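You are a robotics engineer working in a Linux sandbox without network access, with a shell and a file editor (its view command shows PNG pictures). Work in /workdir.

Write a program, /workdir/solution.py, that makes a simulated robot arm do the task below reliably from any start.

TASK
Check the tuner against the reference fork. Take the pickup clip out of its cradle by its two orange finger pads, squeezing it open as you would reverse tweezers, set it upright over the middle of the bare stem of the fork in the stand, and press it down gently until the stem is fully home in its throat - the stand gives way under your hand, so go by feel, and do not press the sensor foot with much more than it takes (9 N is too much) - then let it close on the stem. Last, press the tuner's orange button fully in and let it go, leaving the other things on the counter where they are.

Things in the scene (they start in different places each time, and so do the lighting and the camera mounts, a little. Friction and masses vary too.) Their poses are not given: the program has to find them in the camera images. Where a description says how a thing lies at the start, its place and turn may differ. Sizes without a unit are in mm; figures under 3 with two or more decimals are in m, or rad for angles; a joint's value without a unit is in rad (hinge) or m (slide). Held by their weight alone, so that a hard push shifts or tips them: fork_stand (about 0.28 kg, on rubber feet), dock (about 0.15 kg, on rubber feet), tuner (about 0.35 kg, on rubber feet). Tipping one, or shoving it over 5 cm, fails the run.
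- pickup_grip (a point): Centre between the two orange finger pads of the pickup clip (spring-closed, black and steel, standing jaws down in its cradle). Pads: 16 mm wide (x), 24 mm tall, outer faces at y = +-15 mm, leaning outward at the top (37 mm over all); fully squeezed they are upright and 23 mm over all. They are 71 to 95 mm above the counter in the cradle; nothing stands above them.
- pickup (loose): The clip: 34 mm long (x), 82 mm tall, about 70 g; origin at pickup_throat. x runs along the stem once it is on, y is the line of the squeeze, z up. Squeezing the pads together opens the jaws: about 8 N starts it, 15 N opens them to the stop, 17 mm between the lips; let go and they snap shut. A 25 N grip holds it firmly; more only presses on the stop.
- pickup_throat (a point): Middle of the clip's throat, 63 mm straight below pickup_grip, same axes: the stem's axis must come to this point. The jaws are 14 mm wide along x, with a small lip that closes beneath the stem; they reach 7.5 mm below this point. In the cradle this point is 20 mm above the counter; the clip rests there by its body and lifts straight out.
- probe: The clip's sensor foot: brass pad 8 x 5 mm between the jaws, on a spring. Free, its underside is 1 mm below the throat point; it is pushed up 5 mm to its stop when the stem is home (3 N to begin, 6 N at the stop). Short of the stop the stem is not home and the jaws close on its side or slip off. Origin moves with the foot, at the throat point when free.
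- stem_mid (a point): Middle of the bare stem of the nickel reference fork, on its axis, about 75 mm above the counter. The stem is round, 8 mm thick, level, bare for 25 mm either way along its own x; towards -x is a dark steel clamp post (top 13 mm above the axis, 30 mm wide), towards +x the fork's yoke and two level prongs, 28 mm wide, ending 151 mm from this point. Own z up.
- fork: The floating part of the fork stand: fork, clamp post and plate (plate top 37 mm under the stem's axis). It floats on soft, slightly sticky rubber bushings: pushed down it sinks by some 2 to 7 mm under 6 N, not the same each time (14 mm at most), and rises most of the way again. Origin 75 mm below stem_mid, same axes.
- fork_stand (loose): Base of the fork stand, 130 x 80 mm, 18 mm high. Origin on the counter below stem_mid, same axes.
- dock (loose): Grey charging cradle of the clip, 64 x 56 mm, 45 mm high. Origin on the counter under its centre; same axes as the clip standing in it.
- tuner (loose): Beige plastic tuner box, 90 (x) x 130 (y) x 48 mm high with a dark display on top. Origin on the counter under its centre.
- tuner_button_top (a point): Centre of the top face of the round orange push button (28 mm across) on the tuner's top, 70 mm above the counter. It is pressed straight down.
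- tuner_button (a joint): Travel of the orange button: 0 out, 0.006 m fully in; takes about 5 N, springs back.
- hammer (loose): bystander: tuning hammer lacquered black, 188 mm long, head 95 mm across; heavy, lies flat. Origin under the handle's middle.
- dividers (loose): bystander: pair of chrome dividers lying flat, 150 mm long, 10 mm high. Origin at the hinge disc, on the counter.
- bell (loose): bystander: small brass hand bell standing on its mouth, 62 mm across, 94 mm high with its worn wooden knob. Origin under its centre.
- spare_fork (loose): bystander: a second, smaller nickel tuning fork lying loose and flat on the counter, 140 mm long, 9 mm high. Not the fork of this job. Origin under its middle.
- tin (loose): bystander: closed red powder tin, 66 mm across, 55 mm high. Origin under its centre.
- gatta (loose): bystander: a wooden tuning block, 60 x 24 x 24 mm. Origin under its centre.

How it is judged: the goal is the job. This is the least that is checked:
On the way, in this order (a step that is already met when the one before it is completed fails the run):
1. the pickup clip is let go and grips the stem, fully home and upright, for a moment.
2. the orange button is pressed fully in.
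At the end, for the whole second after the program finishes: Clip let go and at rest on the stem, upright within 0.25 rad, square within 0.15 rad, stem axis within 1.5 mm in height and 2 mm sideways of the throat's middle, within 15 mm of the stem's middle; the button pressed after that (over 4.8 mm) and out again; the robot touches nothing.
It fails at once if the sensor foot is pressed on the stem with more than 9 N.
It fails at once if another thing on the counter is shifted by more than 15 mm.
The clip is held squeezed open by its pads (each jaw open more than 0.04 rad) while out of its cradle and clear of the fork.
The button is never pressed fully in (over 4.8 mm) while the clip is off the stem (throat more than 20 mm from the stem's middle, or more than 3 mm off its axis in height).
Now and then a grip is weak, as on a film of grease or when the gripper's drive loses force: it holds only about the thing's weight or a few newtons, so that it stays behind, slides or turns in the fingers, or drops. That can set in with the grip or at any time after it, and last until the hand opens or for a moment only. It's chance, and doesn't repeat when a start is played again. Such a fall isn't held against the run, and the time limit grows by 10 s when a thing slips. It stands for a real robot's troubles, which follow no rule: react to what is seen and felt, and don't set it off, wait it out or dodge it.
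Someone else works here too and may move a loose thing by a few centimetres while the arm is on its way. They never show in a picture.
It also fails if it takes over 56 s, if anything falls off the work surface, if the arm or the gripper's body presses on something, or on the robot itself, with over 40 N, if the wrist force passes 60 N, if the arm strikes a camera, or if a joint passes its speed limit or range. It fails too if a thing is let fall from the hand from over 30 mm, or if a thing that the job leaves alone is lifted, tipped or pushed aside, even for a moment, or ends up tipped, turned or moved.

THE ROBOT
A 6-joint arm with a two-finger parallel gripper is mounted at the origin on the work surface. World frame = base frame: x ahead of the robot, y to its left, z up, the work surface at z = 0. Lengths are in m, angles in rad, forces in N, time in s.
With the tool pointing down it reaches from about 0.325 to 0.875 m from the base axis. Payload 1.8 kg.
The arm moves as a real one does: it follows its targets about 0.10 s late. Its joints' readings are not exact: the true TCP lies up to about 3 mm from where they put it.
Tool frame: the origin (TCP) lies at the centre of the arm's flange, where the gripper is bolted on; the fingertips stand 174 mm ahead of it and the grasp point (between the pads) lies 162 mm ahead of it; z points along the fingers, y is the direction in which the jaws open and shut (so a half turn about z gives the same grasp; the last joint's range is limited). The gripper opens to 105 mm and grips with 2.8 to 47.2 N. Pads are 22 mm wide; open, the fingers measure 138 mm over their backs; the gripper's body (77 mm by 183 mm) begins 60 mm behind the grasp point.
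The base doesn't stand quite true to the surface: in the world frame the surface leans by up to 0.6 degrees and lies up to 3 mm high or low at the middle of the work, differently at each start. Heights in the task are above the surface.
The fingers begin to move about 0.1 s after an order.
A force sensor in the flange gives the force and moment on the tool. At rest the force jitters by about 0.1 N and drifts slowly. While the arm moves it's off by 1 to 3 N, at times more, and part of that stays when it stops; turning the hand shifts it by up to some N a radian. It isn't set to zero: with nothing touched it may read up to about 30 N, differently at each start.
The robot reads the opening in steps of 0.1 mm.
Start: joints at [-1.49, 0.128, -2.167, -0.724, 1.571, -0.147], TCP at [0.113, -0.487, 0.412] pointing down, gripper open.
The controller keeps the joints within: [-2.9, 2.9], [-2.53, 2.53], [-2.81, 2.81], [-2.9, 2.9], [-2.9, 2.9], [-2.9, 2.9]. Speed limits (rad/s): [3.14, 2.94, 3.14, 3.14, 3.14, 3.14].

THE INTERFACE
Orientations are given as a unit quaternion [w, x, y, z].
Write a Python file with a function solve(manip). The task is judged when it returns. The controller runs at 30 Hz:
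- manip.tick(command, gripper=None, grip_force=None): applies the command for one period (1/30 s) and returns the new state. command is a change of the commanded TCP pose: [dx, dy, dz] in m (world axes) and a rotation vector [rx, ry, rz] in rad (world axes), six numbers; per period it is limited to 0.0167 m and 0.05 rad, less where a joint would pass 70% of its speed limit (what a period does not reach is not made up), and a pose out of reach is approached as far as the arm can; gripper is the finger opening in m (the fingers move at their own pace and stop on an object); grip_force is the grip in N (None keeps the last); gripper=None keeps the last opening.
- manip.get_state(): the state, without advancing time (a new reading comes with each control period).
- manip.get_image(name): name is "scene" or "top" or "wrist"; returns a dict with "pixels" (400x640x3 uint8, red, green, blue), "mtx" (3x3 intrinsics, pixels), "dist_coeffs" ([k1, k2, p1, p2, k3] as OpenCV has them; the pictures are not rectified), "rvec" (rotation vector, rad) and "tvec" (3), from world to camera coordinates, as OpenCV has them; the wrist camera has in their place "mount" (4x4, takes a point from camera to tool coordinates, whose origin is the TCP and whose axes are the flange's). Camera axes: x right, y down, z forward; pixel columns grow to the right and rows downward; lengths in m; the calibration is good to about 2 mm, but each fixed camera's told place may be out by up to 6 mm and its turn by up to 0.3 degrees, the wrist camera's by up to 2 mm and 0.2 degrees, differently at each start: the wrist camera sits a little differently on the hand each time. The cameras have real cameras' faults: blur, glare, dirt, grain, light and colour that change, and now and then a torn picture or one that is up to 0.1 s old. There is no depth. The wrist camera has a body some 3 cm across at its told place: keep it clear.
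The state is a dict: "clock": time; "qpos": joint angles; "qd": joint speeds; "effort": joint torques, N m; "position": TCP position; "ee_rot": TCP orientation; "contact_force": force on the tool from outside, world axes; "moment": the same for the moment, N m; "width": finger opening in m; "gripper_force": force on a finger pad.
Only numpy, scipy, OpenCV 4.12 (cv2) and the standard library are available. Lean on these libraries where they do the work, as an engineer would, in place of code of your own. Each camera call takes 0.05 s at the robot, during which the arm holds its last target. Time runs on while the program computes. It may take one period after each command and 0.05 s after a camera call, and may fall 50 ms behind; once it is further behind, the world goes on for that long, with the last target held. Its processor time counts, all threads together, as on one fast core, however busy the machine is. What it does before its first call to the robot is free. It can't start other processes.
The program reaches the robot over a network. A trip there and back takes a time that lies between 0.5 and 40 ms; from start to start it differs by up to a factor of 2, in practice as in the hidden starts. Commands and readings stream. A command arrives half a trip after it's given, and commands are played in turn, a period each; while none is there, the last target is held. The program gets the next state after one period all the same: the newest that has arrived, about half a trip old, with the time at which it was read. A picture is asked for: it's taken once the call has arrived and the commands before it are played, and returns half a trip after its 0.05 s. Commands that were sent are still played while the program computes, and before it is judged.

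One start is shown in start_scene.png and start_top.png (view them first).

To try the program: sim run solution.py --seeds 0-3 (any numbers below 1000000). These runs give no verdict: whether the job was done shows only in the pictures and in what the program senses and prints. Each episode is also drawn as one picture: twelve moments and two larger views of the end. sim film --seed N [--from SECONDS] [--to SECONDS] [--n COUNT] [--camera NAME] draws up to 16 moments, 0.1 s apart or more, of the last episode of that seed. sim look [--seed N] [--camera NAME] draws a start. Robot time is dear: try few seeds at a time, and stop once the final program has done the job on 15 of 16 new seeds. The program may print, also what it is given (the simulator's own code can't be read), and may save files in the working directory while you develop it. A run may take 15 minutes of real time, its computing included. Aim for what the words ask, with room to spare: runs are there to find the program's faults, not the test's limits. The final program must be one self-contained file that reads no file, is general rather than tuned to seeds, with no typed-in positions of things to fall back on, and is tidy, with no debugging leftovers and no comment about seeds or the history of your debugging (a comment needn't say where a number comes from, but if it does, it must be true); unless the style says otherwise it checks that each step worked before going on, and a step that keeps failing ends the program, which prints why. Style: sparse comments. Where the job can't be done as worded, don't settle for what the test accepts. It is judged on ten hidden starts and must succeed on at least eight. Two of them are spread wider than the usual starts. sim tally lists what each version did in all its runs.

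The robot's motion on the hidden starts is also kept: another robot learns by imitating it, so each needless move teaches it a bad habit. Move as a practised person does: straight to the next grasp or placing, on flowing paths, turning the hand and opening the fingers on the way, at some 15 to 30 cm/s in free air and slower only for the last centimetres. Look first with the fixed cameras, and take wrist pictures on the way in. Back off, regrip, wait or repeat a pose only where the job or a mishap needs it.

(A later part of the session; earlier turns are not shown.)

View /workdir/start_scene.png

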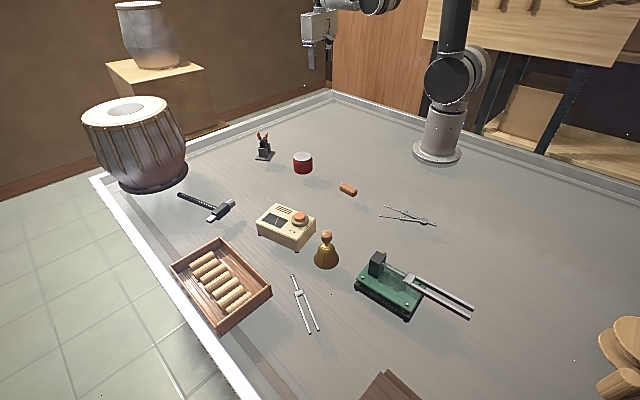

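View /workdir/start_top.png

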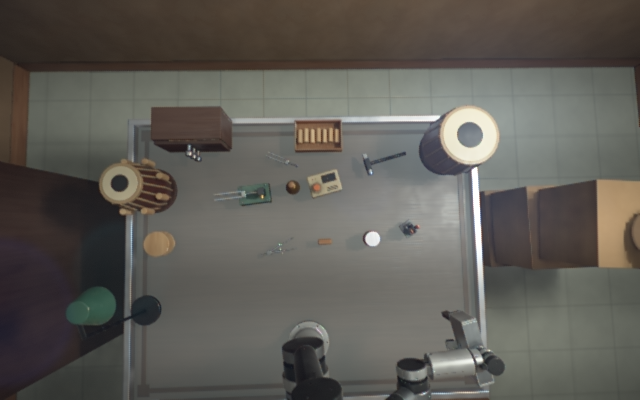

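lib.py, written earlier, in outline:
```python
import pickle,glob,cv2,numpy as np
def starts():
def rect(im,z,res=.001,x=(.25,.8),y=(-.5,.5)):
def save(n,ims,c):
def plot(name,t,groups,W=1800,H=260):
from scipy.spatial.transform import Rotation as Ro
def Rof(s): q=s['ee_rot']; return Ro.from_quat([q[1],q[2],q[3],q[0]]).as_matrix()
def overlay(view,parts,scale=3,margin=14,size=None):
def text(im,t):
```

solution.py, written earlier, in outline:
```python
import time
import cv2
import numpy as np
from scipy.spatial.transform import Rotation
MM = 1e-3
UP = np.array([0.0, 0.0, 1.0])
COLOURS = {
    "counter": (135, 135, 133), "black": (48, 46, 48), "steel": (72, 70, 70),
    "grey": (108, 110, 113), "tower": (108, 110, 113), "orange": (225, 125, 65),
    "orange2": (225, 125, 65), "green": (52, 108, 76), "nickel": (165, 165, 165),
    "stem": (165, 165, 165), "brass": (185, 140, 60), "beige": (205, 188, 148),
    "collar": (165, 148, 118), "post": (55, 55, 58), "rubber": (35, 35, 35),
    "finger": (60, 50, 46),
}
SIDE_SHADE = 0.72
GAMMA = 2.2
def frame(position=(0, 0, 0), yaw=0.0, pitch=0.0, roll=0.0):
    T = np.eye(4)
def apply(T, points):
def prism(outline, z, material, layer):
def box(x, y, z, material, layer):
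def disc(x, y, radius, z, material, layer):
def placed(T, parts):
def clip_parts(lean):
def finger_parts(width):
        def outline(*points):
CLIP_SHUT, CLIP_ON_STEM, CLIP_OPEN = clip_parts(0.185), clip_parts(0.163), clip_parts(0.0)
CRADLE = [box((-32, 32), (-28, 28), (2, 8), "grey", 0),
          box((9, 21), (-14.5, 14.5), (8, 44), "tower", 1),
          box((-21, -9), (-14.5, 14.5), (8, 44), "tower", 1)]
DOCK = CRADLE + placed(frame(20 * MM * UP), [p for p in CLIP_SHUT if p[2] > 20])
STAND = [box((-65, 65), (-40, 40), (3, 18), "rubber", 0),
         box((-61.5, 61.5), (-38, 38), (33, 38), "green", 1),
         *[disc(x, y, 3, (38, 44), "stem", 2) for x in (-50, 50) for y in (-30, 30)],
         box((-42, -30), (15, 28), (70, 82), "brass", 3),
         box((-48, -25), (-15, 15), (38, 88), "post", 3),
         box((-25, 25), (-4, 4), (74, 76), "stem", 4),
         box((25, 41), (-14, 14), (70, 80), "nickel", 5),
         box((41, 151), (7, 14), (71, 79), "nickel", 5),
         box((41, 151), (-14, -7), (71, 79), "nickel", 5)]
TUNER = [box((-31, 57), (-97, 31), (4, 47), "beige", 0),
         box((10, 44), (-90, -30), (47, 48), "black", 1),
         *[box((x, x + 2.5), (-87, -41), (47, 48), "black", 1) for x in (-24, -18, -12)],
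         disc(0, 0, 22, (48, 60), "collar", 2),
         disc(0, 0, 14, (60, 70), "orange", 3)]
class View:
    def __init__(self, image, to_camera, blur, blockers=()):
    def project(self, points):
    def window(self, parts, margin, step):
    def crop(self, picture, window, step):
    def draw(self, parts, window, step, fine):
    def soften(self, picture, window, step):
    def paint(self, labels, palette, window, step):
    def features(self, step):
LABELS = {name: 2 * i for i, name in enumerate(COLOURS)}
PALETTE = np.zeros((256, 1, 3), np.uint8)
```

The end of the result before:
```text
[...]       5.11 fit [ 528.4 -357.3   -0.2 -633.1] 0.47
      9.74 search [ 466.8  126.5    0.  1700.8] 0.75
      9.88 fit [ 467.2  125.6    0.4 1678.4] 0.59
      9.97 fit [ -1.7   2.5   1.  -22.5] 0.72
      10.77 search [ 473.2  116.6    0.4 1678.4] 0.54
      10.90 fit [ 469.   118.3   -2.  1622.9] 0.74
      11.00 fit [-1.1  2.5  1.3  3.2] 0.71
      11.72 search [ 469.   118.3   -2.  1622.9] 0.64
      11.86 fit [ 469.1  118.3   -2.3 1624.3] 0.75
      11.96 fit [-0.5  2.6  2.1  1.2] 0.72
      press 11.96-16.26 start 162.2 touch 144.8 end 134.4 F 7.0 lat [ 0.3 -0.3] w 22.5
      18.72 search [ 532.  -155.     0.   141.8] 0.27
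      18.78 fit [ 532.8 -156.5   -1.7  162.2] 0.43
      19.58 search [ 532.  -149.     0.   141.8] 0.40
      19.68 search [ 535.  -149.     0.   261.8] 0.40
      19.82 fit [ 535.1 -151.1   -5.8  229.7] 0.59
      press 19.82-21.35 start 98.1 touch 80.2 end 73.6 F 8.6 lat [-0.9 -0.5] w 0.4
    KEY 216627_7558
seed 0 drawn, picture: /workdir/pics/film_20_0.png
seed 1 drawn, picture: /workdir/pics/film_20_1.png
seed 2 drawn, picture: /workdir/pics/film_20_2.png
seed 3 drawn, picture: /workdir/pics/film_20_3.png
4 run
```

```bash
cd /workdir; cat > ov.py <<'E'
import sys; from lib import *; from solution import *
ims=[]; n=int(sys.argv[1])
for sd in sys.argv[2:]:
    log,pics,ev,tr=pickle.load(open(f'd/s{sd}.pkl','rb')); row=[]
    for i,T,parts,focus,p,q in ev[1:]:
        v=View(pics[i],T,1.8); 
        w=v.window(focus or parts,16,1); x,y,a,b=w; size=320; sc=4
        im=cv2.resize(v.pixels[y:y+b,x:x+a],None,fx=sc,fy=sc,interpolation=cv2.INTER_CUBIC)
        im=np.clip(im*min(2.5,230/np.percentile(im,98)),0,255).astype(np.uint8)
        L=v.draw(parts,w,1,sc); e=np.zeros(L.shape,bool); e[1:]|=L[1:]!=L[:-1]; e[:,1:]|=L[:,1:]!=L[:,:-1]
        im[e]=im[e]*.3+np.array([0,255,255])*.7
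        k=min(size/im.shape[1],1.3*size/im.shape[0]); im=cv2.resize(im,None,fx=k,fy=k,interpolation=cv2.INTER_AREA)[:416,:320]
        o=np.zeros((416,320,3),np.uint8); o[:im.shape[0],:im.shape[1]]=im
        row.append(text(o,'s%s t%.1f q%.2f'%(sd,pics[i]['s']['clock'],q)))
    ims+=row+[row[0]*0]*(-len(row)%n)
save('a',ims,n)
E
python3 ov.py 6 2 3
```

View /workdir/pics/a.png

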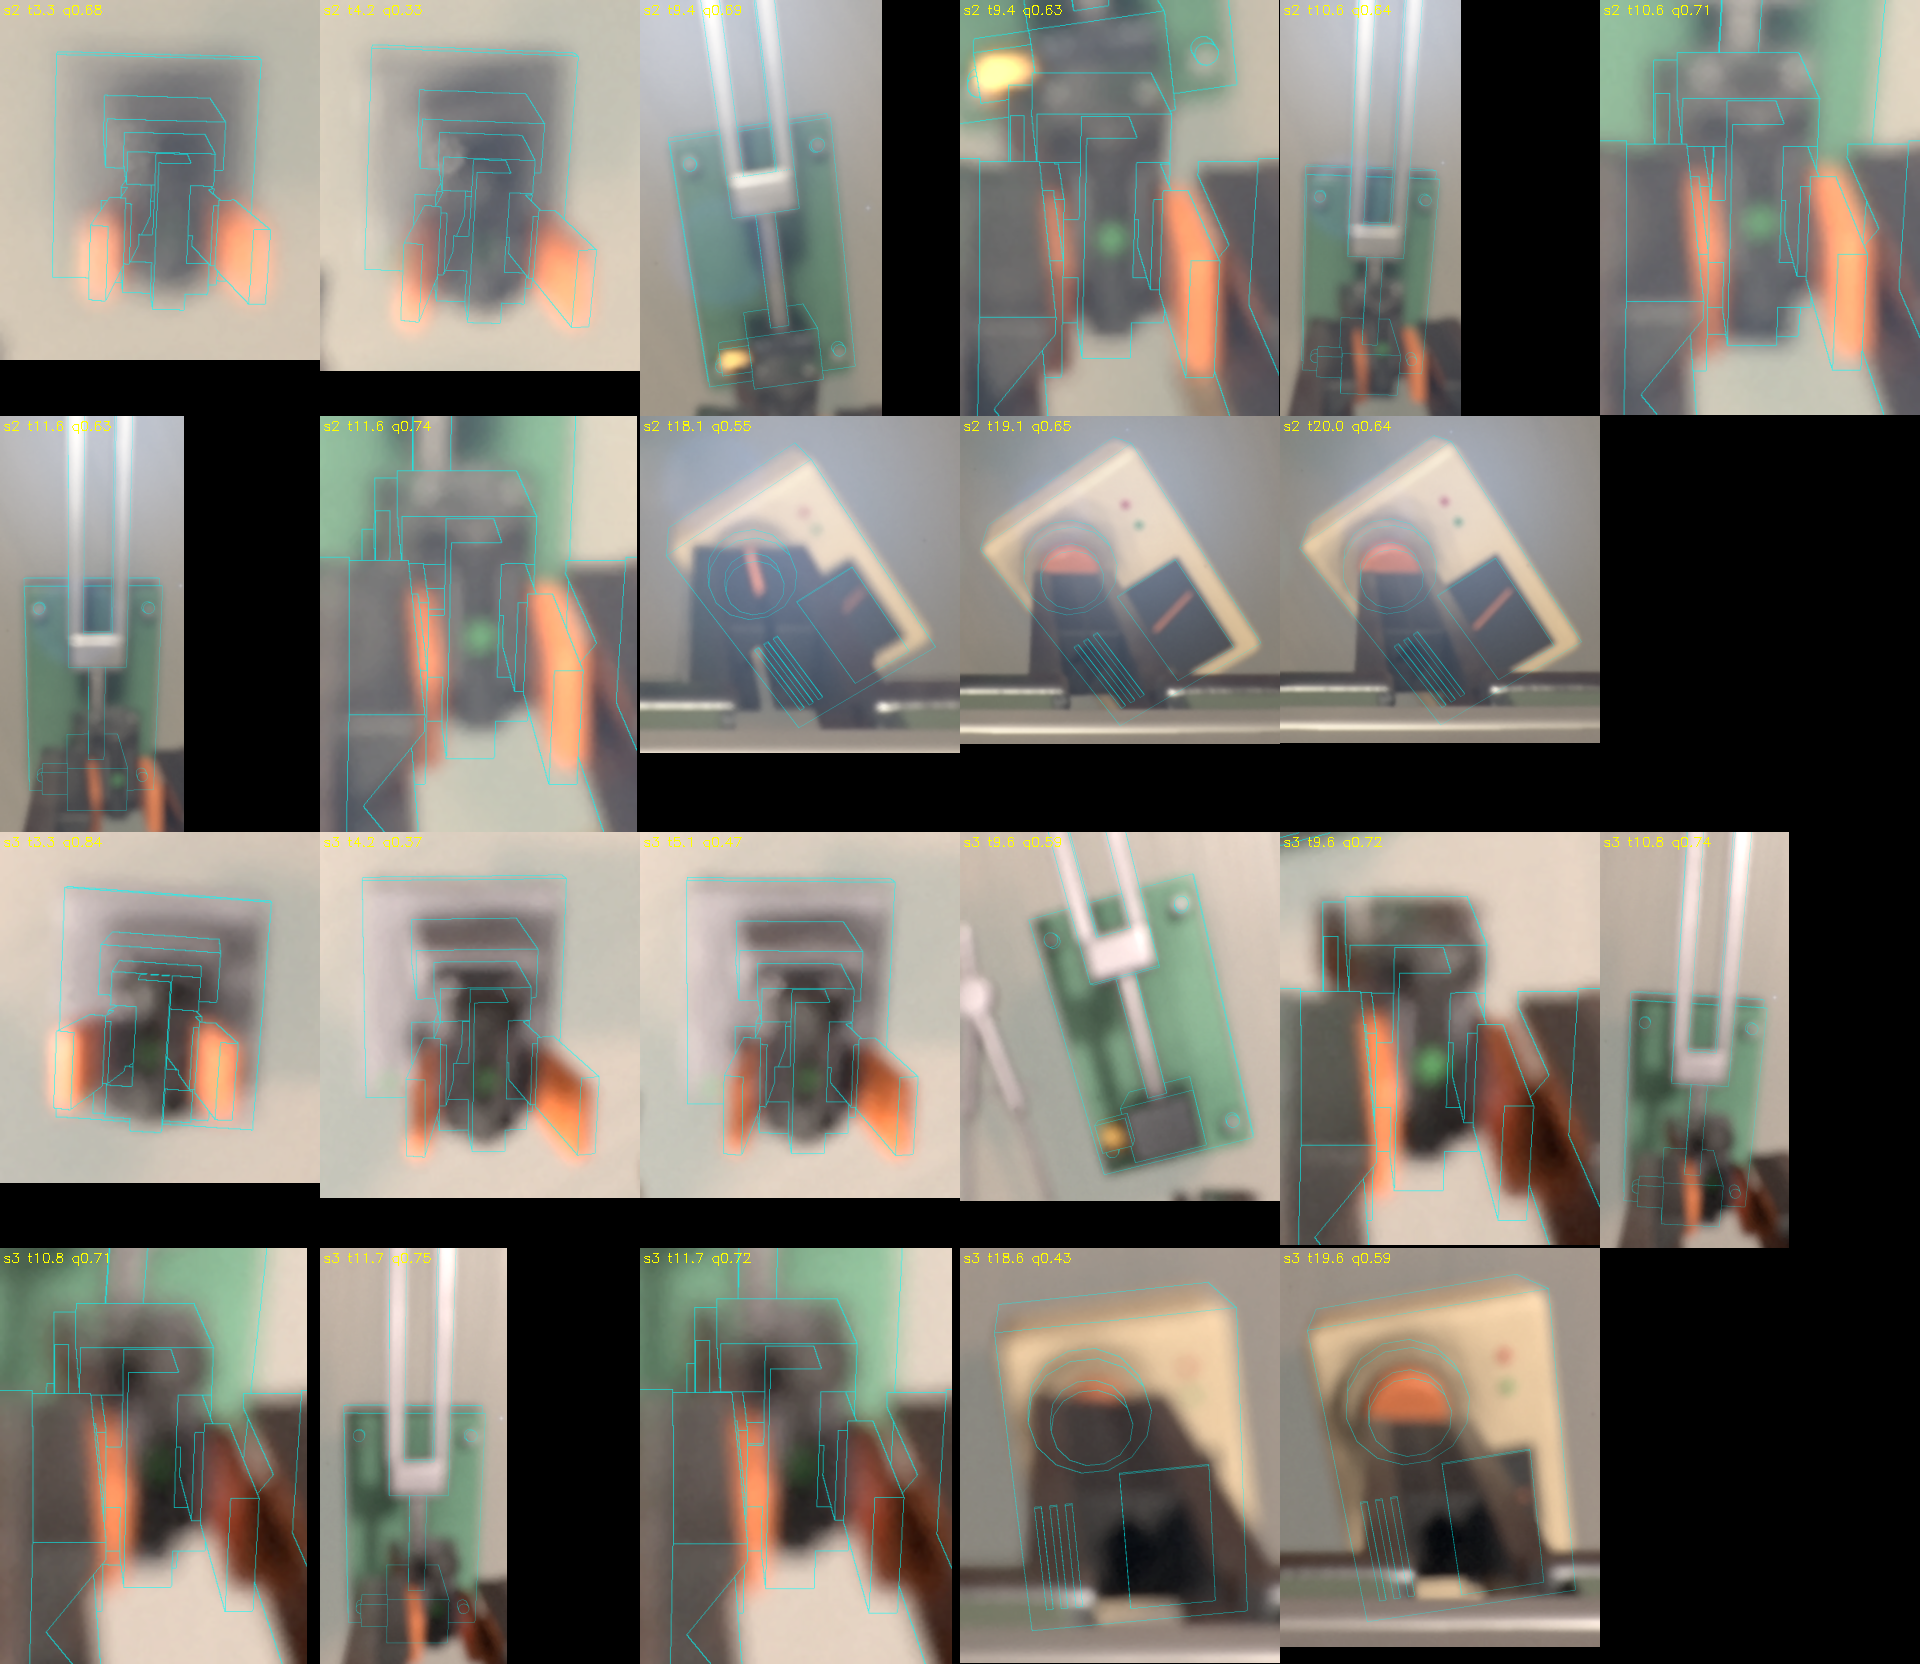

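```bash
cd /workdir; cat > t3.py <<'E'
from lib import *; from solution import *
np.set_printoptions(precision=1,suppress=True)
N=lambda:0
log,p=pickle.load(open('d/trial.pkl','rb')); a=cv2.imread('pics/part_3_0.png')[...,::-1]
log0,_=pickle.load(open('d/survey.pkl','rb')); a0=cv2.imread('pics/part_0_0.png')[...,::-1]
M=frame([.0004,-.0008,.0009])@p[0]['mount']; K=np.array([[405,0,299.5],[0,405,224.5],[0,0,1.]])
def V(a,log,t,i):
    s=min((s for c,s in log),key=lambda s:abs(s['clock']-t)); T=tool(s)
    px=np.ascontiguousarray(a[i//2*450:i//2*450+450,i%2*600:i%2*600+600])
    v=View(dict(pixels=px,mtx=K,dist_coeffs=np.zeros(5)),np.linalg.inv(T@M),.8); v.pixels=px.astype('f'); return v,T,s
ims=[]
for t,i in ((9.6,1),(8.2,0),(12.4,3)):
    v,T,s=V(a0,log0,t,i); f,q=fit(on_counter(DOCK),[.439,-.222,.002,.51],[.003,.003,.002,.1],v,N,step=1,rounds=10); print(f*1e3,q)
    ims.append(overlay(v,on_counter(DOCK)(f),margin=5,size=660))
for t,i in ((9.6,0),(15.9,2)):
    v,T,s=V(a,log,t,i); H=T@HAND_IN_TOOL
    st=[.5236,.1752,.002-.008*(i==2),1.017]
    back=on_counter(STAND)(st)+placed(T,finger_parts(s['width'])); cl=lambda p:placed(H@frame(p[:3],pitch=p[3])@frame(-.063*UP),CLIP_OPEN)
    f,q=fit(lambda p:back+cl(p),[0,0,-.003,0],[.003,.001,.003,.1],v,N,cl([0,0,0,0]),step=1,rounds=10); print(f*1e3,q)
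    ims.append(overlay(v,cl(f),margin=15,size=660))
v,T,s=V(a,log,19,3); back=on_counter(STAND)([.5236,.1752,.002,1.017]); cl=lambda p:placed(frame(p[:3],p[3],0,p[4]),CLIP_ON_STEM)
f,q=fit(lambda p:back+cl(p),[.524,.174,.076,1.02,0],[.003,.003,.002,.1,.05],v,N,cl([.524,.174,.076,1.02,0]),step=1,rounds=10); print(f*1e3,q)
ims.append(overlay(v,cl(f),margin=8,size=660))
save('a',ims,3)
E
python3 t3.py
cat > t4.py <<'E'
import sys; from lib import *; from solution import *
np.set_printoptions(precision=1,suppress=True)
for sd in sys.argv[1:]:
    log,pics,ev,tr=pickle.load(open(f'd/s{sd}.pkl','rb'))
    S=sorted([s for c,s in log]+[p['s'] for p in pics],key=lambda s:s['clock']); t=np.array([s['clock'] for s in S]); P=np.array([s['position'] for s in S])
    E=[e for e in ev[1:] if e[3] is None]; g={}
    for e in E: g.setdefault(len(e[2]),[]).append(e)
    for es in g.values():
        s=pics[es[0][0]]['s']; err=es[0][4][:2]-es[-1][4][:2]; tb=max(x['clock'] for c,x in log if x['clock']<s['clock'])
        lag=np.arange(0,.3,.005); d=s['position'][:2]-np.c_[np.interp(s['clock']-lag,t,P[:,0]),np.interp(s['clock']-lag,t,P[:,1])]
        k=np.linalg.norm(d-err,axis=1).argmin(); print(sd,'gap %.3f lag %.3f'%(s['clock']-tb,lag[k]),err*1e3,(d[k]-err)*1e3)
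E
python3 t4.py 0 1 2 3
```

View /workdir/pics/a.png

```text
[ 441.1 -226.    -3.8  488.4] 0.45087331533432007
[ 438.  -221.9    3.3  489. ] 0.380496084690094
[ 436.9 -223.3   -2.4  499.2] 0.34396570920944214
[ -3.3  -0.4 -12.4  -2.3] 0.296672523021698
[ -3.   -0.  -10.7   2.6] 0.3402731418609619
[ 525.9  171.6   72.8 1023.   -46.1] 0.5417346954345703
0 gap 0.092 lag 0.000 [ -80.7 -392. ] [ 80.7 392. ]
0 gap 0.100 lag 0.035 [ 0.7 -6.5] [1.6 0.5]
1 gap 0.083 lag 0.000 [ -39.3 -344.1] [ 39.3 344.1]
1 gap 0.083 lag 0.000 [-23.5  15. ] [ 23.5 -15. ]
2 gap 0.092 lag 0.160 [-117.2 -624.5] [117.4 624.3]
2 gap 0.092 lag 0.040 [ -2. -10.] [ 0.4 -0.4]
3 gap 0.092 lag 0.000 [  64.9 -471.7] [-64.9 471.7]
3 gap 0.100 lag 0.025 [-2.3 -5.4] [3.4 0.6]
```

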